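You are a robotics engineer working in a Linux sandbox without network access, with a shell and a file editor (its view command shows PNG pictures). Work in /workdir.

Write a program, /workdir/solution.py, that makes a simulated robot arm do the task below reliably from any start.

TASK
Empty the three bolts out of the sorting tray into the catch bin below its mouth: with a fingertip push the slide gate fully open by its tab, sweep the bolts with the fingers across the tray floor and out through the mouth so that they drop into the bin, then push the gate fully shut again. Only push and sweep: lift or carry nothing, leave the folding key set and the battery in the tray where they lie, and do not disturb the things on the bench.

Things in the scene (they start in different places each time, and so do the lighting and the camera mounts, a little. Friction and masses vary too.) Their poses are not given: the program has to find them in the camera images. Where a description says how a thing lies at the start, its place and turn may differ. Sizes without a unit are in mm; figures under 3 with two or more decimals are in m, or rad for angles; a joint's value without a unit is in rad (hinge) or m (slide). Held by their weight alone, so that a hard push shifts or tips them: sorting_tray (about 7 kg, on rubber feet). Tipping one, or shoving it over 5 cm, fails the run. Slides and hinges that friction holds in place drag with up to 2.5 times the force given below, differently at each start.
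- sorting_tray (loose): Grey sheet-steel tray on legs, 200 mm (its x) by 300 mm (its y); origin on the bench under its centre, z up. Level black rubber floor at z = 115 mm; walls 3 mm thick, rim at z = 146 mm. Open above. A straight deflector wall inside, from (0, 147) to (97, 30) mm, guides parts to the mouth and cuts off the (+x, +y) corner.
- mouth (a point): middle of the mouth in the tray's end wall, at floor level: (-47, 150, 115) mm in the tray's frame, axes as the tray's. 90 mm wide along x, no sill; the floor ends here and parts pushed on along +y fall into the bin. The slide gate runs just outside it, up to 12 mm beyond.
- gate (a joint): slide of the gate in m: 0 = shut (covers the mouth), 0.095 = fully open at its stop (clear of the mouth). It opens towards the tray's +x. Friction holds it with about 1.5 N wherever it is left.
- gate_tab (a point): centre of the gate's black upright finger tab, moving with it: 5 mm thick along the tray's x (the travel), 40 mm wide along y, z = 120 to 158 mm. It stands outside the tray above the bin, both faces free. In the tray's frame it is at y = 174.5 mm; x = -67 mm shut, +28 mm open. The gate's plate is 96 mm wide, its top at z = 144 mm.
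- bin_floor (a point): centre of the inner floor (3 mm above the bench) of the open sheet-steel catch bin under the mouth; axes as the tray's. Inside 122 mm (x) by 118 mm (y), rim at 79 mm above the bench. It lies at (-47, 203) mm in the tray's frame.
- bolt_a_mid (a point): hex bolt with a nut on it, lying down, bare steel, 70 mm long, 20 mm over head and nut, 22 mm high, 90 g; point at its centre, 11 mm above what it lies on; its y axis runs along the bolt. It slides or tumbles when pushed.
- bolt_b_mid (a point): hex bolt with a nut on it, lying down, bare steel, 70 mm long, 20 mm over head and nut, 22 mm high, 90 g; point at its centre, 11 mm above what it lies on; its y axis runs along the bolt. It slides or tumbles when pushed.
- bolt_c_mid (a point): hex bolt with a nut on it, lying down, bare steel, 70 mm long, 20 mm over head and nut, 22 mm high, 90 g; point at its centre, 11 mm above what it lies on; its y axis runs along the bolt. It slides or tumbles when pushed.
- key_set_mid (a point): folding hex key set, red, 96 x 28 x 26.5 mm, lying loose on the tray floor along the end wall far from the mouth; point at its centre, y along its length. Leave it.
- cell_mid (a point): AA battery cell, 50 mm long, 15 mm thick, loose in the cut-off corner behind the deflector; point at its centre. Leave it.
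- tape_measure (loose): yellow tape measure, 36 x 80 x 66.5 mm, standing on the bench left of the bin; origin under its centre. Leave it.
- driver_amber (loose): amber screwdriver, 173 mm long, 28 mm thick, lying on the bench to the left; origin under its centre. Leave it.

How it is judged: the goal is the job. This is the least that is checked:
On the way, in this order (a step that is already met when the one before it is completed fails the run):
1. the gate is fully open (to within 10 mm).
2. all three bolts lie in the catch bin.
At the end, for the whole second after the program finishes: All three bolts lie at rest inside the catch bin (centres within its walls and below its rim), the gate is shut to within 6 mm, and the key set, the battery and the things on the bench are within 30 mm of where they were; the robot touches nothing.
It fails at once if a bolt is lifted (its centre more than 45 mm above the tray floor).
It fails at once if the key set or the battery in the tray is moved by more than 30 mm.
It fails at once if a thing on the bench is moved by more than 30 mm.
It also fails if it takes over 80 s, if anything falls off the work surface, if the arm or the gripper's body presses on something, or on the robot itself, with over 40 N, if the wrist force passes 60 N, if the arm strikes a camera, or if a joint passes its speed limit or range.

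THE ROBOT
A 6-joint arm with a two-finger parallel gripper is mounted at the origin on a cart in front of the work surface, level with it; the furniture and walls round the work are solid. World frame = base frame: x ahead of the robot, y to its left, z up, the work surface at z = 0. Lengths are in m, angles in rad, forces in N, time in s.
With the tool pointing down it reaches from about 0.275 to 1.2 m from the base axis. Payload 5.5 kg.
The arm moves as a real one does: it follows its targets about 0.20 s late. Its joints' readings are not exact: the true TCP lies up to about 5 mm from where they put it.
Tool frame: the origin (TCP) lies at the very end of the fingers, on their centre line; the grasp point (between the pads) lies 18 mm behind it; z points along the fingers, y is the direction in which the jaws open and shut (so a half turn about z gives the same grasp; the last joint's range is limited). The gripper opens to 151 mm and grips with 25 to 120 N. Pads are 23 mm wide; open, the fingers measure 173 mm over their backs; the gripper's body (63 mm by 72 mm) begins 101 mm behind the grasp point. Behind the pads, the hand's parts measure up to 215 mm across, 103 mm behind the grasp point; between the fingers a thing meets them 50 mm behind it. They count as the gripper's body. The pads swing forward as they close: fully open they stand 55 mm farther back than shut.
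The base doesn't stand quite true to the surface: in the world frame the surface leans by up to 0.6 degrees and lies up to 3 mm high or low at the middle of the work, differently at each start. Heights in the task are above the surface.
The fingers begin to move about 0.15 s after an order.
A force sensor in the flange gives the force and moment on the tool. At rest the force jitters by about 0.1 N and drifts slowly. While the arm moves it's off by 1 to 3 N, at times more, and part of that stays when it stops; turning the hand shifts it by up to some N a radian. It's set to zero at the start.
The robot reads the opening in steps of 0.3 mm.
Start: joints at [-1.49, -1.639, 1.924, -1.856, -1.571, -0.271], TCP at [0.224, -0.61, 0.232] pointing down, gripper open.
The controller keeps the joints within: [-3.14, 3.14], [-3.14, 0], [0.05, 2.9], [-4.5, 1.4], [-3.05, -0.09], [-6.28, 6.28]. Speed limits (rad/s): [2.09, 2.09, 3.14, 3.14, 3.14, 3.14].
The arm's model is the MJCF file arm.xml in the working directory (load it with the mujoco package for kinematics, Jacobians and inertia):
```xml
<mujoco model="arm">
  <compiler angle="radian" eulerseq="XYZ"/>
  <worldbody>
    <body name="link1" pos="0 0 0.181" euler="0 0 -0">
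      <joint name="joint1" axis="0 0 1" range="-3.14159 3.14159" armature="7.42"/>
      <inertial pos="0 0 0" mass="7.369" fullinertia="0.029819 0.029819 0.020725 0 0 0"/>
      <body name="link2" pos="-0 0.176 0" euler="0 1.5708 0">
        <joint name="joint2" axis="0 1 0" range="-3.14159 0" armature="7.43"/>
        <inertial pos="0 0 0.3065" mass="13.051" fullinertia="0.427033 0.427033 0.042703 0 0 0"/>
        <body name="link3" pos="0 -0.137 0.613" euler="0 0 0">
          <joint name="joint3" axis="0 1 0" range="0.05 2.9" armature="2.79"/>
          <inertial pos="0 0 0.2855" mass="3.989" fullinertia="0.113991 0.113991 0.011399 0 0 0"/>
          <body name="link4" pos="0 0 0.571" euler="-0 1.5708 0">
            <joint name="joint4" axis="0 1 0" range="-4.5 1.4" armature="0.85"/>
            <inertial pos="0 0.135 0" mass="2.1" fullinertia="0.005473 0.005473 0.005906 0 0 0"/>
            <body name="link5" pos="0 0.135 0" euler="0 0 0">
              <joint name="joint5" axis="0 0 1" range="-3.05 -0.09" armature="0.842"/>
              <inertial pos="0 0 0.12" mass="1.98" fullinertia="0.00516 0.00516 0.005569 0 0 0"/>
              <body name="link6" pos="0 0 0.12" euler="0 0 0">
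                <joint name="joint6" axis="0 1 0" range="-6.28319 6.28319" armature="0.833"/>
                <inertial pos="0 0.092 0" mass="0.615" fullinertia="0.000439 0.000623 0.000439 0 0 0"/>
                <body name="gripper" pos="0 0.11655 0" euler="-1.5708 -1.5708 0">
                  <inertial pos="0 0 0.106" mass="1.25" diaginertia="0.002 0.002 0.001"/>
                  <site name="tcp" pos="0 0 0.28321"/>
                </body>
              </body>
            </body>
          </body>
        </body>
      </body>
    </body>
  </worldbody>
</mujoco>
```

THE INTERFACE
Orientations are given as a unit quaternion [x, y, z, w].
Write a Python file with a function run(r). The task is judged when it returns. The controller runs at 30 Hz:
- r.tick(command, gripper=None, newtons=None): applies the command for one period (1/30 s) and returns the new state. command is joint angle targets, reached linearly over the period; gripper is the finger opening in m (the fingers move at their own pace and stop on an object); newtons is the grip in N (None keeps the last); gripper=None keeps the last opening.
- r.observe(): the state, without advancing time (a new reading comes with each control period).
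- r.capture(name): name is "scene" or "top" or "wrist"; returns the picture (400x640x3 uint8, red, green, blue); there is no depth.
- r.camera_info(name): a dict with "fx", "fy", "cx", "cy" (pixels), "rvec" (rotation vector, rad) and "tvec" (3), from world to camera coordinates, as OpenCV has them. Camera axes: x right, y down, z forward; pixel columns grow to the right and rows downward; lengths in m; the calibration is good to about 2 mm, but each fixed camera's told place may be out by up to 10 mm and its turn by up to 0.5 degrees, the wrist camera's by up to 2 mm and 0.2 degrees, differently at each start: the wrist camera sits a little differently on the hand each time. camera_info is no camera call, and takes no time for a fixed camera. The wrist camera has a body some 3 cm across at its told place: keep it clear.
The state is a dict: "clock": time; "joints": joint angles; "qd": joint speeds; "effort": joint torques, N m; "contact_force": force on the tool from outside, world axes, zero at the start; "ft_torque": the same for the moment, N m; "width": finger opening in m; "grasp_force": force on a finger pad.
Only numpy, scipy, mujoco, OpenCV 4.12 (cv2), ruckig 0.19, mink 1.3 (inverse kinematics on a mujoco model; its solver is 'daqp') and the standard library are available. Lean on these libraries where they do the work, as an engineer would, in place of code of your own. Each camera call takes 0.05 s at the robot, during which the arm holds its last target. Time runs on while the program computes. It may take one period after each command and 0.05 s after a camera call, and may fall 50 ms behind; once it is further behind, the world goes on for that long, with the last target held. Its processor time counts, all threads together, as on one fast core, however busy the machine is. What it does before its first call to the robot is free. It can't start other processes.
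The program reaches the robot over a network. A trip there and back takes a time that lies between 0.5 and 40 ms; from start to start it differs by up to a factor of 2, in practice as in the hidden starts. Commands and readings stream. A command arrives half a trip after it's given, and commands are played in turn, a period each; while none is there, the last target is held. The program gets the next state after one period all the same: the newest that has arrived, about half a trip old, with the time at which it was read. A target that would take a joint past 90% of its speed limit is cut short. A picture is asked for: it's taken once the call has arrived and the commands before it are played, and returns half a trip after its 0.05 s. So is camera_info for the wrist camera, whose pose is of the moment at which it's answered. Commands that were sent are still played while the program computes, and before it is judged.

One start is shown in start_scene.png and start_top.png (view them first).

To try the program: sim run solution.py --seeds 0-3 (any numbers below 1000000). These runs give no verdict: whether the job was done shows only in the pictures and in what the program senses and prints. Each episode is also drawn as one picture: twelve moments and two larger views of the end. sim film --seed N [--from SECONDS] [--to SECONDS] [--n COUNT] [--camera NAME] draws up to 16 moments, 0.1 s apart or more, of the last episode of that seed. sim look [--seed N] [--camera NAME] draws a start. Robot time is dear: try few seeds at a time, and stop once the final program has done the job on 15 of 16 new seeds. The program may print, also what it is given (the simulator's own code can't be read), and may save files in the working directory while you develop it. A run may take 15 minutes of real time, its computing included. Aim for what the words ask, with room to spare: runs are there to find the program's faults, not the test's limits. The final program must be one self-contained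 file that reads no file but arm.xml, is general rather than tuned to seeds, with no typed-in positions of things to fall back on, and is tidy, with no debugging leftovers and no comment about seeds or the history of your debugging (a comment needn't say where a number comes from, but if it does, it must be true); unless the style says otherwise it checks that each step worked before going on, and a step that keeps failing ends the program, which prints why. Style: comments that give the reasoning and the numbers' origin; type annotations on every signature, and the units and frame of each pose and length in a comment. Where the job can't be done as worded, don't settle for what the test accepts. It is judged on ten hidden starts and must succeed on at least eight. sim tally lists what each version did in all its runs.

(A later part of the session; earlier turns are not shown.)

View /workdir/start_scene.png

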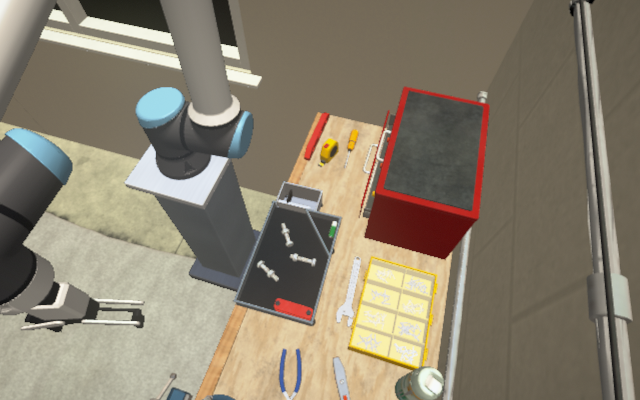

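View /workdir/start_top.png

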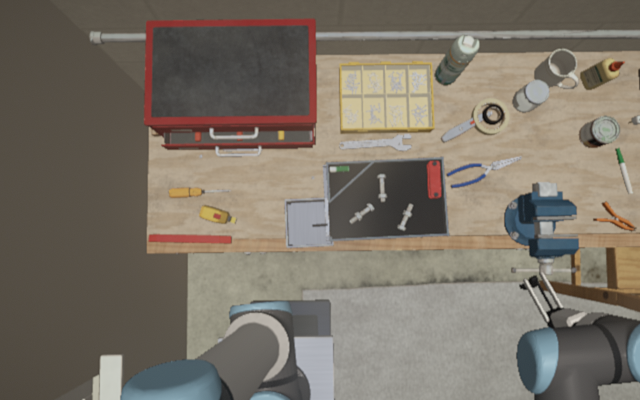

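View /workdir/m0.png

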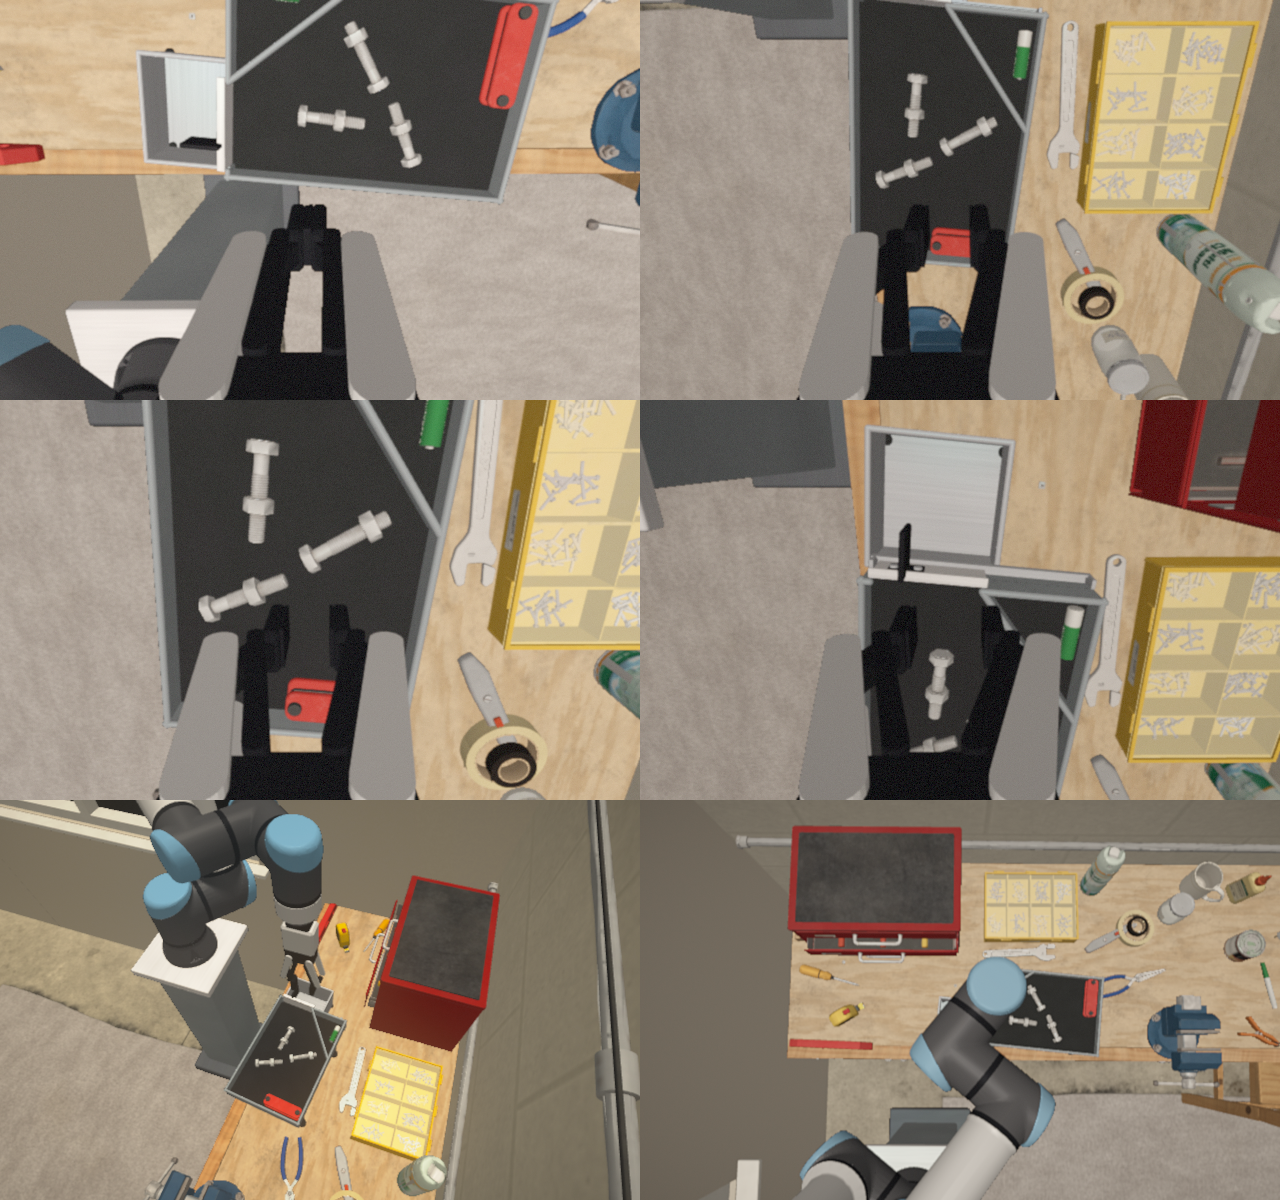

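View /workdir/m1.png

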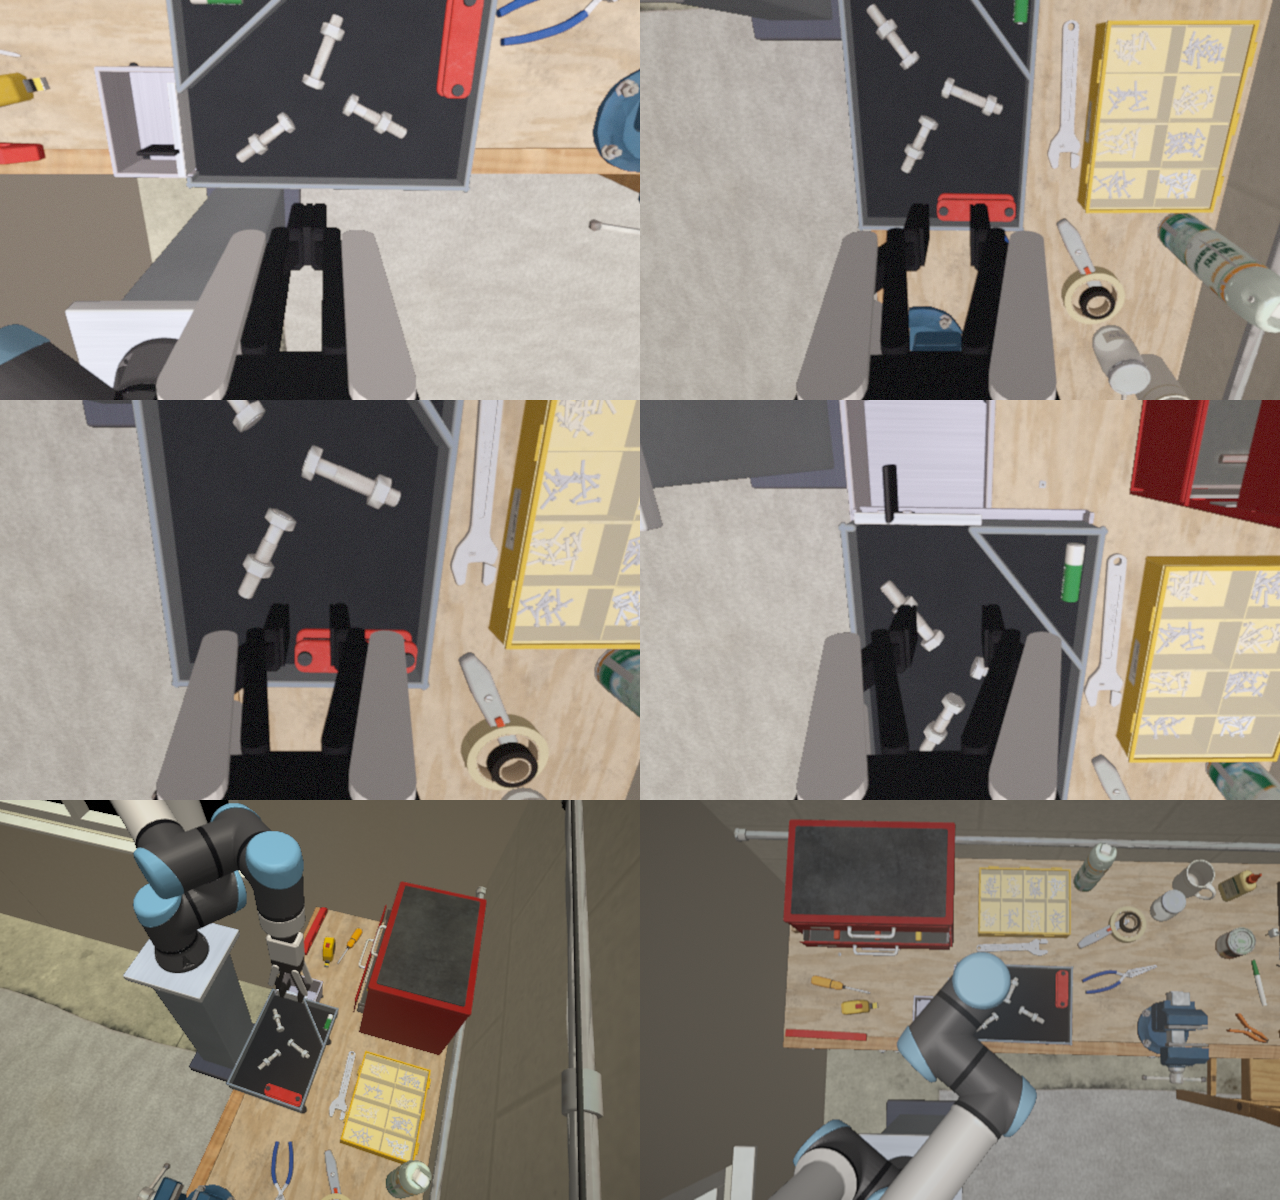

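```bash
cd /workdir; cat > dev/tri.py <<'E'
import pickle,glob,cv2,numpy as np
from scipy.spatial.transform import Rotation as R
o,l=pickle.load(open(sorted(glob.glob('data/p1_*'))[0],'rb'))
def ray(c,p):
    Rc=R.from_rotvec(c['rvec']).as_matrix(); d=Rc.T@np.array([(p[0]-c['cx'])/c['fx'],(p[1]-c['cy'])/c['fy'],1]); return -Rc.T@c['tvec'],d/np.linalg.norm(d)
def tri(*rs):
    A=sum(np.eye(3)-np.outer(d,d) for _,d in rs); b=sum((np.eye(3)-np.outer(d,d))@o for o,d in rs); return np.linalg.solve(A,b)
print('toolbox corner',tri(ray(o[0][2],(321,128)),ray(o[1][2],(384,182))))
t=np.array([x[0] for x in l]); c=np.array([x[1][:3] for x in l]); a=np.array([x[2] for x in l]); f=np.array([x[3] for x in l])
for i in range(0,len(t),4): print(round(t[i],2),np.round(c[i]*1e3,1),np.round((a[i]-c[i])*1e3,1),np.round(f[i],1))
im=o[7][1]; cv2.imwrite('m.png',np.vstack([cv2.resize(im[100:280,200:480],None,fx=4,fy=4,interpolation=cv2.INTER_CUBIC),cv2.resize(np.clip(o[5][1][180:300,180:460]*2.5,0,255).astype('uint8'),None,fx=4,fy=4,interpolation=cv2.INTER_CUBIC)])[...,::-1])
E
python3 dev/tri.py
```

View /workdir/m.png

```text
toolbox corner [ 0.69246938 -0.12560433  0.28069588]
0.2 [ 224.  -610.2  232. ] [ 0. -0.  0.] [-0.3 -0.1 -0.4]
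0.33 [ 225.1 -608.5  232.4] [-1.1 -1.7 -0.4] [-0.1 -0.1  0.1]
0.47 [ 230.  -601.1  234.3] [-5.1 -7.7 -2. ] [-0.7 -0.6 -0.2]
0.6 [ 240.1 -585.9  238.3] [-11.7 -17.5  -4.6] [-1.5 -1.  -0.4]
0.73 [ 256.  -562.   244.5] [-19.4 -29.3  -7.6] [-2.4 -1.6 -0.9]
0.87 [ 277.1 -530.2  252.7] [-27.  -41.  -10.6] [-2.2 -1.7 -1.5]
1.0 [ 302.3 -492.3  262.5] [-33.2 -51.  -13. ] [-2.1 -0.4 -1.6]
1.13 [ 329.9 -450.7  273.2] [-37.3 -57.9 -14.7] [-2.3  0.5 -0.7]
1.27 [ 358.  -408.4  284.2] [-38.9 -60.9 -15.4] [-4.8 -0.1 -0.5]
1.4 [ 384.7 -368.3  294.6] [-37.8 -59.7 -15. ] [-4.8  1.8 -1. ]
1.53 [ 408.  -333.2  303.6] [-34.2 -54.3 -13.7] [-6.7  0.3 -0.9]
1.67 [ 426.6 -305.2  310.9] [-28.6 -45.5 -11.5] [-5.  -2.4  0.3]
1.8 [ 439.6 -285.6  316. ] [-21.5 -34.1  -8.6] [-7.6 -0.9 -0.4]
1.93 [ 447.  -274.5  318.8] [-13.8 -22.   -5.5] [-5.5 -1.9  0.7]
2.07 [ 449.7 -270.4  319.9] [ -6.9 -11.   -2.7] [-7.  -3.2 -0.5]
2.2 [ 450. -270.  320.] [-2.3 -3.7 -0.9] [-8.3 -3.1  0.1]
2.33 [ 450. -270.  320.] [-0.6 -1.  -0.2] [-7.6 -2.5 -0.2]
2.47 [ 450. -270.  320.] [-0.1 -0.2 -0. ] [-7.8 -3.3 -0.3]
2.6 [ 450. -270.  320.] [-0.  -0.1 -0. ] [-8.  -3.5 -0.2]
2.84 [ 450.1 -270.   320. ] [-0.1  0.1 -0. ] [-7.6 -3.6 -0.5]
2.98 [ 451.5 -271.2  320.8] [-1.4  1.1 -0.7] [-8.  -3.7 -0.3]
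3.11 [ 456.1 -274.6  323.1] [-4.9  3.8 -2.5] [-7.4 -2.5 -0.4]
3.24 [ 464.2 -280.7  327.1] [-9.7  7.3 -4.8] [-8.3 -4.   0. ]
3.38 [ 475.4 -289.   332.7] [-14.2  10.7  -7. ] [-9.7 -5.4 -1. ]
3.51 [ 488.3 -298.8  339.2] [-17.5  13.1  -8.6] [-8.1 -5.4 -1.6]
3.64 [ 501.5 -308.6  345.7] [-18.7  14.   -9.2] [-10.3  -8.   -2.4]
3.78 [ 513.2 -317.4  351.6] [-17.7  13.2  -8.6] [ -8.1 -10.6   0.7]
3.91 [ 522.2 -324.1  356.1] [-14.6  10.9  -7.1] [ -6.3 -11.1  -1. ]
4.04 [ 527.6 -328.2  358.8] [-10.1   7.5  -4.9] [ -6.5 -12.6   0.9]
4.18 [ 529.8 -329.8  359.9] [-5.3  3.9 -2.5] [ -5.7 -14.1   0.2]
4.31 [ 530. -330.  360.] [-1.8  1.3 -0.9] [ -5.1 -13.4  -0.8]
4.44 [ 530. -330.  360.] [-0.5  0.4 -0.3] [ -5.2 -13.5  -0.3]
4.58 [ 530. -330.  360.] [-0.1  0.1 -0.1] [ -5.4 -13.3  -0.3]
4.71 [ 530. -330.  360.] [-0.  0. -0.] [ -5.5 -13.5  -0.1]
4.89 [ 530.  -330.   359.7] [0.  0.  0.3] [ -5.3 -13.3  -0.5]
5.03 [ 529.6 -331.1  354. ] [0.3 0.9 5.7] [ -5.5 -13.3   0. ]
5.16 [ 528.7 -334.   337.1] [ 1.2  3.1 18.6] [ -6.4 -14.   -0.2]
5.29 [ 527.  -339.   309.3] [ 2.2  5.6 33.8] [ -4.6 -14.    0.8]
5.42 [ 525. -345.  275.] [ 3.   7.5 45.1] [ -5.6 -13.    0.3]
5.56 [ 523.  -351.   240.7] [ 3.3  8.  48.7] [ -4.7 -13.2   2. ]
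5.69 [ 521.3 -356.   212.9] [ 3.   7.1 43.1] [ -4.7 -13.3   1.5]
5.82 [ 520.4 -358.9  196. ] [ 2.   5.1 30.3] [ -4.7 -14.7  -0.4]
5.96 [ 520.  -360.   190.3] [ 0.9  2.7 15.1] [ -4.5 -13.3  -0.7]
6.09 [ 520. -360.  190.] [0.2 1.  4.6] [ -4.8 -13.2  -0.9]
6.22 [ 520. -360.  190.] [0.  0.3 1.1] [ -5.4 -14.   -0.3]
6.36 [ 520. -360.  190.] [-0.   0.1  0.3] [ -5.  -13.4  -0.2]
6.49 [ 520. -360.  190.] [0.  0.  0.1] [ -5.  -13.4  -0.2]
6.68 [ 519.9 -359.1  190.2] [ 0.1 -0.9 -0.1] [ -4.7 -13.6  -0. ]
6.82 [ 518.9 -350.3  191.6] [ 1.  -8.8 -1.5] [ -4.9 -14.1  -0.3]
6.95 [ 516.6 -329.3  195.1] [  2.6 -23.5  -4. ] [ -5.4 -14.7   0.4]
7.08 [ 513.1 -297.6  200.4] [  4.4 -39.   -6.5] [ -4.7 -14.7   0.1]
7.22 [ 509.  -260.6  206.6] [  5.8 -49.2  -8.2] [ -5.6 -13.5  -0.5]
7.35 [ 505.1 -225.5  212.4] [  6.2 -50.7  -8.3] [ -3.8 -13.8   1.2]
7.48 [ 502.1 -198.6  216.9] [  5.5 -42.8  -6.8] [ -5.2 -12.2  -0.1]
7.62 [ 500.4 -183.9  219.4] [  3.7 -28.2  -4.5] [ -5.4 -12.6  -0.5]
7.75 [ 500. -180.  220.] [  1.7 -12.6  -1.9] [ -6.2 -12.2   0.4]
7.88 [ 500. -180.  220.] [ 0.5 -3.7 -0.5] [ -5.2 -13.    0.7]
8.02 [ 500. -180.  220.] [ 0.2 -1.  -0.1] [ -5.3 -13.9   0. ]
8.15 [ 500. -180.  220.] [ 0.  -0.2 -0. ] [ -5.2 -13.4   0. ]
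8.28 [ 500. -180.  220.] [ 0.  -0.1 -0. ] [ -5.2 -13.6  -0.2]
```

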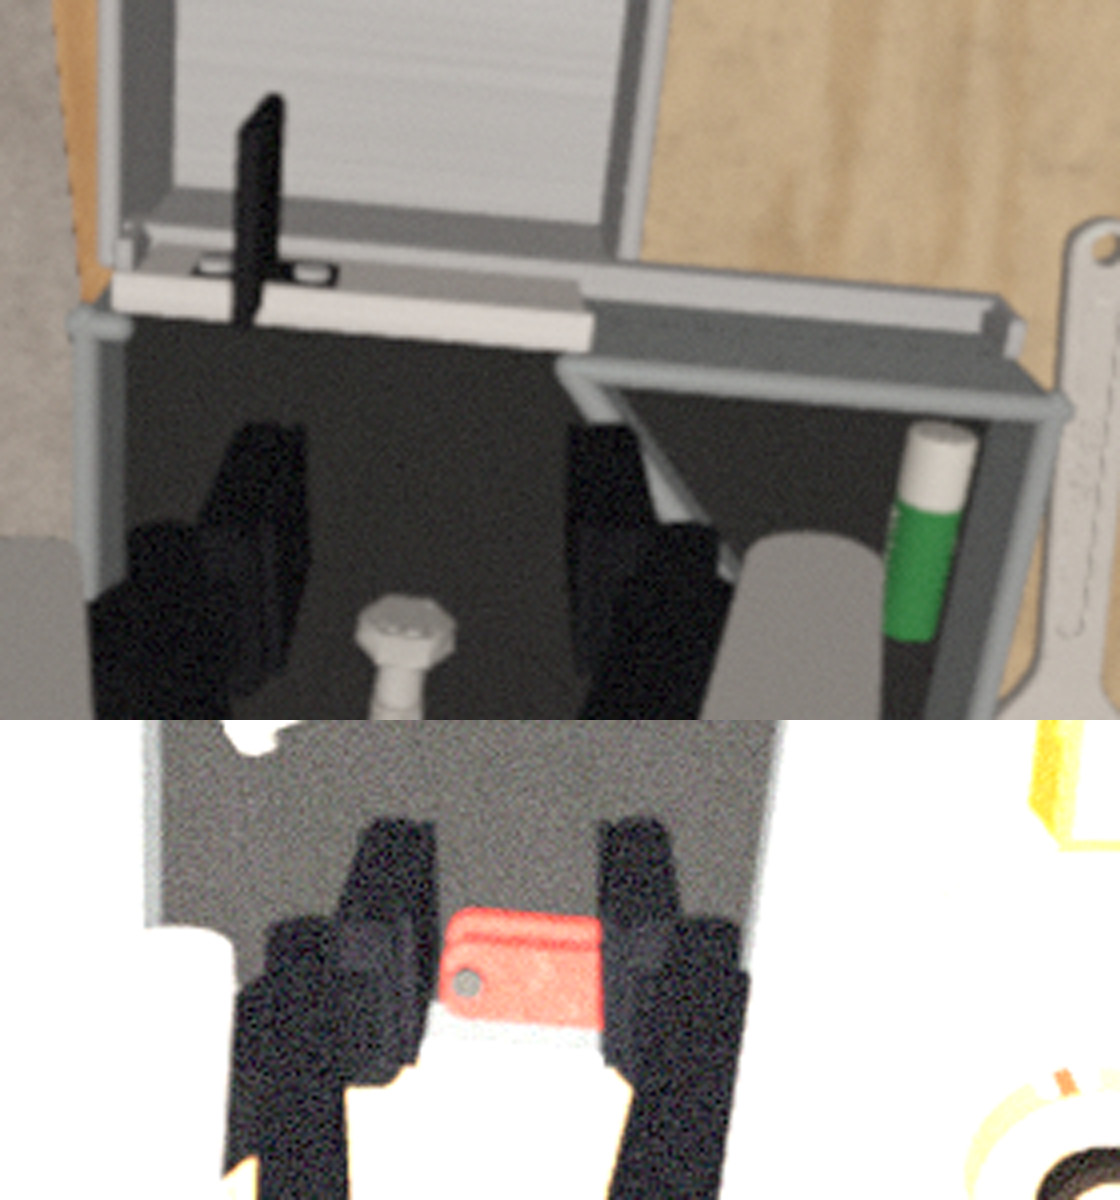

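```bash
cd /workdir; cat > solution.py <<'E'
"""Open the tray's gate, sweep the three bolts into the catch bin, shut the gate.

The fingers, a little parted, make a broom with two points of contact. A bolt pushed broadside
lies stably against both, so it can be steered along a curve to the mouth. The wrist camera
surveys the tray before each sweep and watches the bolt during it.

Lengths are in m, angles in rad, forces in N, times in s. Frames:
  world  the robot's base frame;
  tray   the task's tray frame: origin on the bench under its centre, +y towards the mouth.
A "pose" is (x, y, z, yaw) of the TCP with the tool pointing down; yaw is the direction of the
tool's x axis, which is the side the wrist camera is on and the way the broom pushes.
"""
from __future__ import annotations

import itertools
from dataclasses import dataclass
from typing import Any, Callable

import cv2
import mink
import mujoco
import numpy as np
import ruckig
from scipy.optimize import least_squares

Array = np.ndarray

# ---- The tray, from the task's description (tray frame, m) ----
FLOOR_Z, RIM_Z = 0.115, 0.146
HALF_X, HALF_Y = 0.097, 0.147  # inner faces of the 3 mm walls
MOUTH_X, MOUTH_Y, MOUTH_HALF = -0.047, 0.150, 0.045
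DEFLECTOR = np.array([[0.0, 0.147], [0.097, 0.030]])
BIN_CENTRE, BIN_HALF = np.array([-0.047, 0.203]), np.array([0.061, 0.059])
TAB_SHUT_X, TAB_OPEN_X, TAB_Y, TAB_TOP_Z, TAB_HALF = -0.067, 0.028, 0.1745, 0.158, 0.0025
BOLT_HALF, BOLT_RADIUS, BOLT_Z = 0.035, 0.011, FLOOR_Z + 0.011

# ---- The hand ----
PERIOD = 1 / 30
PAD_HALF = 0.0115  # half the 23 mm pad, along the tool's x
FINGER = 0.011  # one finger's thickness: (173 mm over the backs - 151 mm opening) / 2
BROOM_GAP = 0.025
HAND_ROW = 225

FAST, YAW_ARM = 0.45, 0.2


class Failed(Exception):
    """A step did not work and the job cannot go on."""


def unit(angle: Array | float) -> Array:
    """Unit vector(s) in the plane, along the last axis."""
    return np.stack([np.cos(angle), np.sin(angle)], axis=-1)


def wrap(angle: Array | float, period: float = 2 * np.pi) -> Array:
    """The equivalent angle nearest to zero."""
    return (angle + period / 2) % period - period / 2


def frame(pose: Array) -> Array:
    """4x4 transform of an upright frame at (x, y, z, yaw), m and rad."""
    c, s = unit(pose[3])
    return np.array([[c, -s, 0, pose[0]], [s, c, 0, pose[1]], [0, 0, 1, pose[2]], [0, 0, 0, 1]])


TOOL_DOWN = np.diag([1.0, -1.0, -1.0, 1.0])


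# ======================================================================== vision

@dataclass
class Picture:
    rgb: Array
    projection: Array  # 3x4, from world points (m) to homogeneous pixels

    def pixels(self, tray: Array, points: Array) -> Array:
        """Pixel (column, row) of points in the frame whose world pose is `tray`."""
        p = self.projection @ frame(tray)
        h = points @ p[:, :3].T + p[:, 3]
        return h[..., :2] / h[..., 2:]

    def homography(self, tray: Array, z: float, corner: Array, step: float) -> Array:
        """From the cells of a level grid (tray frame: height z, first cell at `corner`) to pixels."""
        grid = np.array([[step, 0, corner[0]], [0, step, corner[1]], [0, 0, z], [0, 0, 1]])
        return self.projection @ frame(tray) @ grid

    def plan_view(self, tray: Array, z: float, low: Array, high: Array, step: float,
                  image: Array | None = None) -> Array:
        """The picture resampled on the plane at height z; columns run along x, rows along y."""
        size = np.round((np.asarray(high) - low) / step).astype(int) + 1
        return cv2.warpPerspective(self.rgb if image is None else image, self.homography(tray, z, low, step),
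                                   tuple(size), flags=cv2.INTER_LINEAR | cv2.WARP_INVERSE_MAP)


def camera_matrices(info: dict[str, Any]) -> tuple[Array, Array]:
    """The 3x4 intrinsic matrix and the 4x4 transform from world to camera."""
    intrinsic = np.array([[info["fx"], 0, info["cx"], 0], [0, info["fy"], info["cy"], 0], [0, 0, 1, 0]])
    extrinsic = np.eye(4)
    extrinsic[:3, :3] = cv2.Rodrigues(np.asarray(info["rvec"], float))[0]
    extrinsic[:3, 3] = info["tvec"]
    return intrinsic, extrinsic


def find_tray(picture: Picture) -> Array:
    """Rough world pose of the tray: the best match for its dark floor, deflector and bright bin."""
    step, half = 0.003, 0.28
    low, high = np.array([0.0, -0.9]), np.array([1.1, 0.7])
    view = picture.plan_view(np.zeros(4), (FLOOR_Z + RIM_Z) / 2, low, high, step)
    view = np.minimum(view.max(axis=2), 150).astype(np.float32)
    outline = np.array([[-1, -1], [1, -1], [1, 1], [-1, 1]])
    best = (-1.0, np.zeros(4))
    for yaw in np.radians(np.arange(-30, 31, 2)):
        def cells(points: Array) -> Array:
            return np.round((points @ frame([0, 0, 0, yaw])[:2, :2].T + half) / step).astype(np.int32)
        template = np.zeros((int(2 * half / step),) * 2, np.float32)
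        cv2.fillPoly(template, [cells(outline * [HALF_X + 0.012, HALF_Y + 0.012])], 1.0)
        cv2.fillPoly(template, [cells(outline * BIN_HALF * 0.7 + BIN_CENTRE)], 0.3)
        cv2.fillPoly(template, [cells(outline * [HALF_X, HALF_Y])], -0.5)
        cv2.fillPoly(template, [cells(outline * [HALF_X - 0.015, HALF_Y - 0.015])], -0.15)
        cv2.polylines(template, [cells(DEFLECTOR)], False, 1.0)
        template[template < 0] *= -template[template > 0].sum() / template[template < 0].sum()
        contrast = cv2.matchTemplate(view, template / template[template > 0].sum(), cv2.TM_CCORR)
        _, score, _, cell = cv2.minMaxLoc(contrast)
        if score > best[0]:
            best = (score, np.array([*(low + half + np.array(cell) * step), 0.0, yaw]))
    if best[0] < 25:
        raise Failed("the tray is not to be seen in the top camera's picture")
    return best[1]


def fit_tray(picture: Picture, tray: Array, reach: float) -> Array:
    """Refine the tray's world pose on the inner edges of its rim, sought within `reach` m."""
    sides = [((-HALF_X, -0.135), (-HALF_X, 0.135), (-1, 0)), ((HALF_X, -0.135), (HALF_X, 0.015), (1, 0)),
             ((-0.085, -HALF_Y), (0.085, -HALF_Y), (0, -1)), ((0.02, HALF_Y), (0.07, HALF_Y), (0, 1))]
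    points = np.vstack([np.linspace(a, b, 30) for a, b, _ in sides])
    outward = np.repeat([n for _, _, n in sides], 30, axis=0).astype(float)
    grey = cv2.GaussianBlur(picture.rgb.min(axis=2).astype(np.float32), (0, 0), 0.7)
    for span in (reach, 0.004):
        offsets = np.arange(-span - 0.002, span + 0.002, 0.00025)
        xy = points[:, None] + offsets[:, None] * outward[:, None]
        px = picture.pixels(tray, np.dstack([xy, np.full(xy.shape[:2], RIM_Z)])).astype(np.float32)
        profile = cv2.remap(grey, px, None, cv2.INTER_LINEAR, borderMode=cv2.BORDER_REPLICATE)
        rise = (profile[:, 8:] - profile[:, :-8]) / np.sqrt(profile[:, 8:] + profile[:, :-8] + 1)
        seen = rise.max(axis=1) > 1.5
        found = (points + offsets[4:-4][rise.argmax(axis=1)][:, None] * outward)[seen]

        def misfit(v: Array) -> Array:
            moved = (found - v[:2]) @ frame([0, 0, 0, v[2]])[:2, :2]
            return ((moved - points[seen]) * outward[seen]).sum(axis=1) - v[3]
        fit = least_squares(misfit, np.zeros(4), loss="soft_l1", f_scale=0.0005)
        fit = least_squares(misfit, fit.x, loss="cauchy", f_scale=0.0005)
        tray = np.append((frame(tray) @ [*fit.x[:2], 0, 1])[:3], tray[3] + fit.x[2])
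    print("fit", np.round(tray, 4), round(fit.x[3], 4), np.sum(np.abs(fit.fun) < 0.001))
    if np.sum(np.abs(fit.fun) < 0.001) < 0.5 * len(points):
        raise Failed("the tray's rim is not where it should be in the wrist camera's picture")
    return tray


def find_tab(picture: Picture, tray: Array) -> float:
    """Tray x of the gate's tab. The camera is on its +x side, so its -x edge is a top edge."""
    step, low = 0.0005, np.array([TAB_SHUT_X - 0.015, TAB_Y - 0.005])
    view = picture.plan_view(tray, TAB_TOP_Z, low, [TAB_OPEN_X + 0.02, TAB_Y + 0.012], step)
    profile = view.max(axis=2).mean(axis=0)
    darkest = int(profile.argmin())
    if profile[darkest] > 0.4 * np.median(profile):
        raise Failed("the gate's tab is not to be seen")
    edge = darkest
    while edge > 0 and profile[edge] < (profile[darkest] + profile[max(edge - 6, 0):darkest + 1].max()) / 2 + 10:
        edge -= 1
    return float(low[0] + (edge + 0.5) * step + TAB_HALF)


FLOOR_OUTLINE = np.array([[-HALF_X, -HALF_Y], [HALF_X, -HALF_Y], [HALF_X - 0.001, 0.027], [-0.003, 0.146],
                          [-HALF_X, 0.146]])
GRID_LOW, GRID_HIGH, GRID_STEP = np.array([-0.11, -0.16]), np.array([0.11, 0.16]), 0.001


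def floor_view(picture: Picture, tray: Array) -> tuple[Array, Array]:
    """Plan view at the height of a bolt's axis, and the mask of the cells that have floor behind them."""
    clear = np.zeros(picture.rgb.shape[:2], np.uint8)
    clear[:HAND_ROW] = 255
    for z in (FLOOR_Z, RIM_Z):
        inside = np.zeros_like(clear)
        corners = picture.pixels(tray, np.c_[FLOOR_OUTLINE, np.full(len(FLOOR_OUTLINE), z)])
        cv2.fillPoly(inside, [np.round(corners).astype(np.int32)], 255)
        clear &= inside
    mask = picture.plan_view(tray, BOLT_Z, GRID_LOW, GRID_HIGH, GRID_STEP, clear) > 128
    mask = cv2.erode(mask.astype(np.uint8), np.ones((5, 5), np.uint8)) > 0
    return picture.plan_view(tray, BOLT_Z, GRID_LOW, GRID_HIGH, GRID_STEP).astype(int), mask


def cell_points(mask: Array) -> Array:
    """Tray (x, y) of a mask's cells."""
    return np.argwhere(mask)[:, ::-1] * GRID_STEP + GRID_LOW


def find_bolts(picture: Picture, tray: Array) -> list[Array]:
    """Tray (x, y, angle of the axis) of the middle of each bolt on the floor."""
    view, mask = floor_view(picture, tray)
    if not mask.any():
        return []
    dim, bright = view.min(axis=2), view.max(axis=2)
    steel = mask & (dim > np.median(dim[mask]) + 45) & (dim > 0.65 * bright)
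    steel = cv2.morphologyEx(steel.astype(np.uint8), cv2.MORPH_OPEN, np.ones((5, 5), np.uint8))
    points, bolts = cell_points(steel), []
    while len(points) > 300:
        best = (0.0, np.zeros(2), 0.0)
        for angle in np.radians(np.arange(0, 180, 6)):
            axes = np.array([unit(angle), unit(angle + np.pi / 2)])
            local = points @ axes.T
            cells = ((local - local.min(axis=0)) / 0.002).astype(int)
            counts = np.zeros(cells.max(axis=0) + 1, np.float32)
            np.add.at(counts, tuple(cells.T), 1)
            cover = cv2.boxFilter(counts, -1, (7, 35), normalize=False, borderType=cv2.BORDER_CONSTANT)
            _, score, _, cell = cv2.minMaxLoc(cover)
            if score > best[0]:
                best = (score, (local.min(axis=0) + (np.array(cell[::-1]) + 0.5) * 0.002) @ axes, angle)
        score, middle, angle = best
        if score < 300:
            break
        for _ in range(3):
            along, across = ((points - middle) @ np.array([unit(angle), unit(angle + np.pi / 2)]).T).T
            own = (np.abs(along) < BOLT_HALF + 0.004) & (np.abs(across) < BOLT_RADIUS + 0.002)
            axis = np.linalg.eigh(np.cov(points[own].T))[1][:, 1]
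            angle, centroid = np.arctan2(axis[1], axis[0]), points[own].mean(axis=0)
            middle = centroid + axis * np.percentile((points[own] - centroid) @ axis, [1, 99]).mean()
        bolts.append(np.array([*middle, angle]))
        points = points[~own]
    return bolts


def find_key_set(picture: Picture, tray: Array) -> Array:
    """The red key set as a capsule's axis: its two ends, tray (x, y)."""
    view = picture.plan_view(tray, FLOOR_Z + 0.02, GRID_LOW, GRID_HIGH, GRID_STEP).astype(int)
    red = (view[..., 0] > 60) & (view[..., 0] > 1.8 * view[..., 1:].max(axis=2))
    points = cell_points(cv2.morphologyEx(red.astype(np.uint8), cv2.MORPH_OPEN, np.ones((5, 5), np.uint8)))
    if len(points) < 800:
        raise Failed("the key set is not to be seen")
    axis = np.linalg.eigh(np.cov(points.T))[1][:, 1]
    return points.mean(axis=0) + np.outer([-0.04, 0.04], axis)


# ======================================================================== motion

class Arm:
    """Moves the TCP, pointing down, along paths given in the tray frame."""

    def __init__(self, robot: Any, model: mujoco.MjModel) -> None:
        self.robot = robot
        self.target = mink.Configuration(model)
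        self.actual = mink.Configuration(model)
        self.task = mink.FrameTask("tcp", "site", position_cost=1.0, orientation_cost=1.0)
        self.state = robot.observe()
        self.target.update(self.state["joints"])
        self.tray = np.zeros(4)  # world pose of the tray frame
        self.gap = 0.0
        self.force_zero = np.zeros(3)
        tool = self.tool(self.state)
        self.goal = np.array([*tool[:3, 3], np.arctan2(tool[1, 0], tool[0, 0])])  # last pose sent, world
        self.intrinsic, extrinsic = camera_matrices(robot.camera_info("wrist"))
        self.tool_to_camera = extrinsic @ tool

    def tool(self, state: dict[str, Any]) -> Array:
        """4x4 world transform of the tool at a state's joint readings."""
        self.actual.update(state["joints"])
        return self.actual.get_transform_frame_to_world("tcp", "site").as_matrix()

    def in_tray(self, pose: Array) -> Array:
        """A world pose as a tray pose."""
        return np.append(np.linalg.solve(frame(self.tray), [*pose[:3], 1])[:3], pose[3] - self.tray[3])

    @property
    def sent(self) -> Array:
        return self.in_tray(self.goal)

    def pose_of(self, tool: Array) -> Array:
        yaw = self.goal[3] + wrap(np.arctan2(tool[1, 0], tool[0, 0]) - self.goal[3])
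        return self.in_tray(np.append(tool[:3, 3], yaw))

    @property
    def pose(self) -> Array:
        return self.pose_of(self.tool(self.state))

    @property
    def force(self) -> Array:
        return frame(self.tray)[:3, :3].T @ (self.state["contact_force"] - self.force_zero)

    def send(self, pose: Array) -> None:
        self.goal = np.append((frame(self.tray) @ [*pose[:3], 1])[:3], pose[3] + self.tray[3])
        self.task.set_target(mink.SE3.from_matrix(frame(self.goal) @ TOOL_DOWN))
        for _ in range(2):
            velocity = mink.solve_ik(self.target, [self.task], PERIOD, "daqp", damping=1e-8)
            self.target.integrate_inplace(velocity, PERIOD)
        self.state = self.robot.tick(self.target.q, gripper=self.gap, newtons=40)

    def settle(self, within: float = 0.0007) -> None:
        for _ in range(45):
            error = (self.pose - self.sent) * [1, 1, 1, YAW_ARM]
            if np.linalg.norm(error) < within and abs(self.state["width"] - self.gap) < 0.002:
                return
            self.send(self.sent)
        raise Failed("the arm does not reach its target")

    def tare(self) -> None:
        readings = []
        for _ in range(3):
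            self.send(self.sent)
            readings.append(self.state["contact_force"])
        self.force_zero = np.mean(readings, axis=0)

    def move(self, goal: Array, speed: float = FAST, stop: Callable[[Array], bool] | None = None) -> bool:
        """Go straight to a tray pose. Returns True if `stop(force)` ended the move early."""
        start, goal = self.sent, np.asarray(goal, float)
        length = max(np.linalg.norm(goal[:3] - start[:3]), YAW_ARM * abs(goal[3] - start[3]), 1e-5)
        request, timing = ruckig.InputParameter(1), ruckig.Trajectory(1)
        request.target_position, request.max_velocity = [length], [speed]
        request.max_acceleration, request.max_jerk = [1.5], [12.0]
        ruckig.Ruckig(1).calculate(request, timing)
        for t in np.arange(PERIOD, timing.duration + PERIOD, PERIOD):
            self.send(start + (goal - start) * timing.at_time(min(t, timing.duration))[0][0] / length)
            if stop and stop(self.force):
                return True
        for _ in range(5 if stop else 0):
            self.send(goal)
            if stop(self.force):
                return True
        return False

    def look(self) -> tuple[Picture, Array]:
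        """A wrist picture, and the tray pose of the TCP when it was taken."""
        rgb = self.robot.capture("wrist")
        self.state = self.robot.observe()
        tool = self.tool(self.state)
        return Picture(rgb, self.intrinsic @ self.tool_to_camera @ np.linalg.inv(tool)), self.pose_of(tool)
E
cat > dev/rec.py <<'E'
import pickle, numpy as np
class Rec:
    def __init__(s,r): s.r=r; s.pics=[]; s.log=[]; s.notes=[]; s.info={}
    def tick(s,q,**k):
        st=s.r.tick(q,**k); s.log.append((np.array(q),st)); return st
    def observe(s): return s.r.observe()
    def camera_info(s,n):
        c=s.r.camera_info(n); s.info[n]=c; return c
    def capture(s,n):
        im=s.r.capture(n); s.pics.append((n,im,s.r.observe())); return im
    def save(s,tag):
        k=int(abs(s.info['top']['tvec'][0])*1e6); print('saved',f'data/{tag}_{k}.pkl')
        pickle.dump(dict(pics=s.pics,log=s.log,info=s.info,notes=s.notes),open(f'data/{tag}_{k}.pkl','wb'))
E
cat > dev/t1.py <<'E'
import sys; sys.path.insert(0,'.')
from solution import *
import pickle,glob,time
for f in sorted(glob.glob('data/p1_*')):
    o,l=pickle.load(open(f,'rb'))
    def P(i):
        K,E=camera_matrices(o[i][2]); return Picture(o[i][1],K@E)
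    t=time.time(); tr=find_tray(P(0)); print(tr,time.time()-t)
    t=time.time(); tr=fit_tray(P(3),tr,.02); print(time.time()-t,find_tab(P(3),tr),find_key_set(P(3),tr))
    for i in (3,5,6):
        t=time.time(); print(np.round(find_bolts(P(i),tr),4),time.time()-t)
E
python3 dev/t1.py
```

```text
[ 0.517      -0.332       0.         -0.10471976] 0.15506267547607422
fit [ 0.5102 -0.3334  0.     -0.0917] 0.0002 90
0.04334902763366699 -0.06625 [[ 0.08609831 -0.12419144]
 [ 0.00609928 -0.12379712]]
[[-0.0422 -0.0367 -2.6728]
 [-0.0319  0.0436  1.5338]
 [ 0.0333  0.0152 -2.555 ]] 0.054612159729003906
[[-0.0426 -0.038  -2.6687]
 [-0.0322  0.0423  1.5285]
 [ 0.0328  0.0139 -2.5538]] 0.05417823791503906
[[-0.0425 -0.0385 -2.67  ]
 [-0.0317  0.0423  1.5354]
 [ 0.0338  0.0138 -2.5453]] 0.05369734764099121
[ 0.514 -0.284  0.     0.   ] 0.12308692932128906
fit [ 0.5216 -0.2854  0.     -0.0142] 0.0004 89
0.032215118408203125 -0.07075000000000001 [[ 0.07322202 -0.12668874]
 [-0.00677382 -0.12587332]]
[[-0.0619  0.0712  2.2243]
 [-0.0374 -0.0501  1.1043]
 [ 0.028   0.0063  2.7695]] 0.05450558662414551
[[-0.0383 -0.0501  1.1054]
 [ 0.0275  0.0063  2.7714]
 [-0.0624  0.0709  2.2207]] 0.05715370178222656
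[[-0.038  -0.0502  1.1023]
 [ 0.0283  0.0065  2.7668]] 0.03552079200744629
```

```bash
cd /workdir; cat >> solution.py <<'E'


# ======================================================================== planning

STEP = 0.003
WALLS = np.array([[[-HALF_X, -HALF_Y], [-HALF_X, HALF_Y]], [[-HALF_X, HALF_Y], [MOUTH_X - MOUTH_HALF, HALF_Y]],
                  [[-HALF_X, -HALF_Y], [HALF_X, -HALF_Y]], [[HALF_X, -HALF_Y], [HALF_X, HALF_Y]],
                  DEFLECTOR - [0.002, 0.0]])
SEAT = PAD_HALF + 0.008
LANDING = PAD_HALF + BOLT_RADIUS + 0.004
DROP_Y = MOUTH_Y + 0.012


def segment_distance(points: Array, segments: Array) -> Array:
    """Distance from each point (..., 2) to the nearest of the segments (n, 2, 2)."""
    best = np.full(points.shape[:-1], 1.0)
    for a, b in segments:
        share = np.clip((points - a) @ (b - a) / ((b - a) @ (b - a)), 0, 1)
        best = np.minimum(best, np.linalg.norm(points - a - share[..., None] * (b - a), axis=-1))
    return best


def bolt_axis(bolt: Array) -> Array:
    return bolt[:2] + np.outer([-1, 1], unit(bolt[2])) * (BOLT_HALF - 0.005)


class Room:
    """Distance maps of the tray floor."""

    def __init__(self, key_set: Array) -> None:
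        self.low = np.array([-0.16, -0.2])
        self.cells = np.stack(np.meshgrid(np.arange(320), np.arange(440), indexing="ij"), -1) * GRID_STEP + self.low
        x, y = self.cells[..., 0], self.cells[..., 1]
        along = DEFLECTOR[1] - DEFLECTOR[0]
        behind = (x + 0.002) * along[1] - (y - HALF_Y) * along[0] < 0
        outside = (x < -HALF_X) | (x > HALF_X) | (y < -HALF_Y) | np.where(y < HALF_Y, behind, x > -0.002) \
            | ((y > HALF_Y) & (x < MOUTH_X - MOUTH_HALF))
        self.walls = np.where(outside, -1, 1) * segment_distance(self.cells, WALLS)
        self.key = segment_distance(self.cells, key_set[None]) - 0.017

    def at(self, field: Array, points: Array) -> Array:
        index = np.clip(np.round((points - self.low) / GRID_STEP).astype(int), 0, np.array(field.shape) - 1)
        return field[index[..., 0], index[..., 1]]


def placed(poses: Array, outline: Array) -> Array:
    """Points given as (ahead, left) of poses (..., 3), in the poses' frame: (..., n, 2)."""
    ahead, left = unit(poses[..., 2])[..., None, :], unit(poses[..., 2] + np.pi / 2)[..., None, :]
    return poses[..., None, :2] + outline[:, :1] * ahead + outline[:, 1:] * left


def broom_outline(gap: float) -> Array:
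    side = gap / 2 + FINGER
    return np.array(list(itertools.product([-PAD_HALF, PAD_HALF], [-side, -side / 2, 0, side / 2, side])))


@dataclass
class Sweep:
    cost: float
    path: Array  # (n, 3) tray x, y, yaw of the TCP


def plan_sweep(room: Room, start: Array, seat: Array, others: list[Array]) -> Sweep:
    """Best way to the mouth for a broom at `start` with a bolt `seat` (ahead, left) in front of it."""
    bias, reach, radius, lead = np.array(list(itertools.product(
        np.radians([-30, -15, 0, 15, 30]), [0.025, 0.06, 0.15], [0.03, 0.05], [0.0, 0.025]))).T
    crab = np.radians(30)
    middle = np.tile(placed(start, seat[None])[0], (len(bias), 1))
    yaw = np.full(len(bias), start[2])
    track, slants = [], []
    for k in range(130):
        track.append(np.c_[middle, yaw])
        if (middle[:, 1] > DROP_Y + 0.03).all():
            break
        wanted = np.arctan2(np.clip(MOUTH_Y - 0.01 - middle[:, 1], 0.025, reach), MOUTH_X - middle[:, 0])
        slant = np.clip(wanted - yaw, -crab, crab) * (k * STEP >= lead)
        middle = middle + STEP * unit(yaw + slant)
        yaw = yaw + np.clip(0.5 * (wanted + bias - yaw), -STEP / radius, STEP / radius) * (k * STEP >= lead)
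        slants.append(slant)
    track = np.stack(track, axis=1)
    broom = np.dstack([placed(track, -seat[None])[:, :, 0], track[..., 2]])
    broom_points = placed(broom, broom_outline(BROOM_GAP))
    bolt_points = placed(track, np.c_[np.zeros(5), np.linspace(-1, 1, 5) * (BOLT_HALF - 0.007)])
    going = track[..., 1] < DROP_Y

    def room_left(distance: Callable[[Array], Array]) -> tuple[Array, Array]:
        return (np.where(going, distance(broom_points).min(axis=2), 1).min(axis=1),
                np.where(going, distance(bolt_points).min(axis=2) - 0.01, 1).min(axis=1))

    def short(clearance: Array, wanted: float) -> Array:
        return np.maximum(wanted - clearance, 0) / 0.001
    broom_wall, bolt_wall = room_left(lambda p: room.at(room.walls, p))
    key = np.minimum(*room_left(lambda p: room.at(room.key, p)))
    other = np.minimum(*room_left(lambda p: segment_distance(p, np.array([bolt_axis(b) for b in others])) - 0.01))
    slants = np.array(slants).T[:, :going.shape[1] - 1]
    turns = np.diff(track[..., 2], axis=1)
    strain = (going[:, 1:] * ((slants / crab) ** 2 * 0.1 + (turns / STEP * 0.03) ** 2 * 0.2 + 0.05)).sum(axis=1)
    cost = strain + 0.3 * short(broom_wall, 0.01) + 10 * short(broom_wall, 0.004) + 0.3 * short(bolt_wall, 0.008) \
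        + 2 * short(bolt_wall, 0.0) + 3 * short(key, 0.004) + 0.8 * short(other, 0.005) + 1000 * going[:, -1]
    best = int(cost.argmin())
    last = np.argmax(broom[best, :, 1] + PAD_HALF > DROP_Y + 0.004) or None
    return Sweep(float(cost[best]), broom[best, :last])


def choose_sweep(room: Room, bolts: list[Array]) -> tuple[int, Sweep] | None:
    options = []
    for (index, bolt), turn in itertools.product(enumerate(bolts), (0, np.pi)):
        others = bolts[:index] + bolts[index + 1:]
        yaw = np.pi / 2 + wrap(bolt[2] + turn)
        landing = np.array([*(bolt[:2] - LANDING * unit(yaw)), yaw])
        points = placed(landing, broom_outline(BROOM_GAP))
        clearance = min(room.at(room.walls, points).min(), room.at(room.key, points).min(),
                        segment_distance(points, np.array([bolt_axis(b) for b in others])).min() - 0.01)
        if clearance < 0.003:
            continue
        sweep = plan_sweep(room, np.array([*(bolt[:2] - SEAT * unit(yaw)), yaw]), np.array([SEAT, 0]), others)
        options.append((index, Sweep(sweep.cost, np.vstack([landing, sweep.path]))))
    return min(options, key=lambda o: o[1].cost, default=None)


# ======================================================================== the job

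SURVEY = np.array([-0.04, 0.16, 0.39, 0.0])
HOVER_Z = TAB_TOP_Z + 0.015
SWEEP_Z = FLOOR_Z + 0.004
SWEEP_SPEED = 0.06


def survey(arm: Arm, reach: float = 0.008) -> Picture:
    arm.move(SURVEY)
    arm.settle()
    picture, _ = arm.look()
    arm.tray = fit_tray(picture, arm.tray, reach)
    return picture


def slide_gate(arm: Arm, tab_x: float, goal_x: float) -> None:
    way = np.sign(goal_x - tab_x)
    behind = way * (PAD_HALF + TAB_HALF)

    def at(x: float, z: float = 0.134) -> Array:
        return np.array([x - behind, TAB_Y + 0.005, z, 0.0])
    arm.gap = 0.0
    arm.move(at(tab_x - way * 0.012, HOVER_Z))
    arm.settle(0.002)
    arm.tare()
    if arm.move(at(tab_x - way * 0.012), 0.1, lambda f: f[2] > 8):
        raise Failed("landed on something")
    if arm.move(at(goal_x - way * 0.006), 0.08, lambda f: -way * f[0] > 15):
        raise Failed("gate blocked")
    hit = arm.move(at(goal_x + way * 0.008), 0.008, lambda f: -way * f[0] > 8)
    print("gate", hit, arm.pose[0] + behind, arm.force, arm.state["clock"])
    arm.send(arm.pose)
    arm.move(at(goal_x - way * 0.012), 0.1)
    arm.move(at(goal_x - way * 0.012, HOVER_Z + 0.02))


def touch_floor(arm: Arm, spot: Array) -> None:
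    arm.move([*spot[:2], FLOOR_Z + 0.008, spot[2]], 0.1, lambda f: f[2] > 8)
    hit = arm.move([*spot[:2], FLOOR_Z - 0.01, spot[2]], 0.008, lambda f: f[2] > 3)
    print("floor", hit, arm.pose[2], arm.force, arm.state["clock"])
    arm.tray[2] += arm.pose[2] - FLOOR_Z
    arm.send(arm.pose)


def sweep_bolt(arm: Arm, room: Room, bolts: list[Array], index: int, sweep: Sweep, touch: bool) -> None:
    x, y, yaw = sweep.path[0]
    arm.gap = BROOM_GAP
    arm.move([x, y, HOVER_Z, yaw])
    arm.settle(0.002)
    arm.tare()
    if touch:
        touch_floor(arm, sweep.path[0])
    arm.move([x, y, SWEEP_Z, yaw], 0.1, lambda f: f[2] > 8)
    arm.settle(0.002)
    for k, (x, y, yaw) in enumerate(sweep.path):
        if k % 5 == 0:
            picture, pose = arm.look()
            seen = find_bolts(picture, arm.tray)
            rel = [np.r_[1e3 * (b[:2] - pose[:2]) @ frame(pose)[:2, :2], np.degrees(wrap(b[2] - pose[3] - np.pi / 2, np.pi))] for b in seen]
            print(k, np.round(1e3 * pose[:2]), round(np.degrees(pose[3])), np.round(min(rel, key=lambda v: np.hypot(*v[:2]))) if rel else None, np.round(arm.force, 1))
        for _ in range(1):
            arm.send(np.array([x, y, SWEEP_Z, yaw]))
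        if np.linalg.norm(arm.force) > 20:
            print("jam")
            arm.send(arm.pose)
            break
    arm.settle(0.002)
    arm.move(arm.sent * [1, 1, 0, 1] + [0, 0, HOVER_Z + 0.02, 0])


def run(r: Any) -> None:
    model = mujoco.MjModel.from_xml_path("arm.xml")
    arm = Arm(r, model)
    intrinsic, extrinsic = camera_matrices(r.camera_info("top"))
    arm.tray = find_tray(Picture(r.capture("top"), intrinsic @ extrinsic))
    picture = survey(arm, 0.025)
    room = Room(find_key_set(picture, arm.tray))
    print("tab", find_tab(picture, arm.tray))
    slide_gate(arm, TAB_SHUT_X, TAB_OPEN_X)
    for n in range(5):
        picture = survey(arm)
        bolts = find_bolts(picture, arm.tray)
        print(arm.state["clock"], "tab", find_tab(picture, arm.tray), np.round(bolts, 3).tolist())
        if not bolts:
            break
        index, sweep = choose_sweep(room, bolts)
        print(index, sweep.cost)
        sweep_bolt(arm, room, bolts, index, sweep, n == 0)
    slide_gate(arm, TAB_OPEN_X, TAB_SHUT_X)
    print("tab", find_tab(survey(arm), arm.tray))
E
cat > dev/go.py <<'E'
import sys; sys.path[:0]=['/workdir','/workdir/dev']
import solution, rec, traceback
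def run(r):
    R=rec.Rec(r)
    try: solution.run(R)
    except Exception: traceback.print_exc(file=sys.stdout)
    R.save('run')
E
cat > dev/t2.py <<'E'
import sys; sys.path.insert(0,'.')
from solution import *
import time
room=Room(np.array([[.08,-.125],[0,-.125]]))
for bolts in ([[-0.0422,-0.0367,-2.6728],[-0.0319,0.0436,1.5338],[0.0333,0.0152,-2.555]],[[-0.0619,0.0712,2.2243],[-0.0374,-0.0501,1.1043],[0.028,0.0063,2.7695]]):
    bolts=list(np.array(bolts))
    while bolts:
        t=time.time(); i,s=choose_sweep(room,bolts); print(i,s.cost,time.time()-t); print(np.round(s.path[::8]*[1e3,1e3,57.3]).tolist()); bolts.pop(i)
E
python3 dev/t2.py
```

```text
1 6.385533495568994 0.14185810089111328
[[-5.0, 43.0, 178.0], [-31.0, 46.0, 138.0], [-42.0, 64.0, 105.0], [-42.0, 88.0, 105.0], [-42.0, 112.0, 105.0], [-42.0, 136.0, 105.0]]
0 4.079867061448828 0.11330986022949219
[[-30.0, -60.0, 117.0], [-43.0, -35.0, 96.0], [-46.0, -11.0, 92.0], [-46.0, 13.0, 91.0], [-47.0, 37.0, 90.0], [-47.0, 61.0, 90.0], [-47.0, 85.0, 90.0], [-47.0, 109.0, 90.0], [-47.0, 133.0, 90.0]]
0 4.855837069100254 0.040901899337768555
[[48.0, -7.0, 124.0], [32.0, 16.0, 124.0], [19.0, 36.0, 133.0], [2.0, 53.0, 125.0], [-11.0, 73.0, 118.0], [-23.0, 94.0, 118.0], [-35.0, 115.0, 107.0], [-43.0, 138.0, 97.0]]
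2 8.849213747255206 0.16091489791870117
[[18.0, -18.0, 69.0], [29.0, 8.0, 69.0], [35.0, 29.0, 103.0], [24.0, 48.0, 115.0], [8.0, 67.0, 115.0], [-7.0, 85.0, 115.0], [-23.0, 103.0, 112.0], [-39.0, 124.0, 93.0], [-47.0, 147.0, 82.0]]
1 20.344185352713744 0.06957101821899414
[[-61.0, -38.0, -27.0], [-36.0, -51.0, -27.0], [-15.0, -56.0, -6.0], [5.0, -52.0, 21.0], [21.0, -38.0, 49.0], [29.0, -19.0, 76.0], [28.0, 3.0, 103.0], [16.0, 24.0, 106.0], [4.0, 44.0, 106.0], [-8.0, 65.0, 106.0], [-21.0, 86.0, 106.0], [-34.0, 106.0, 100.0], [-45.0, 129.0, 86.0], [-49.0, 153.0, 79.0]]
0 378.6893665725117 0.01534724235534668
[[-41.0, 87.0, 217.0], [-63.0, 74.0, 177.0], [-83.0, 79.0, 132.0], [-94.0, 97.0, 86.0], [-87.0, 117.0, 54.0], [-66.0, 132.0, 72.0], [-52.0, 154.0, 91.0]]
```

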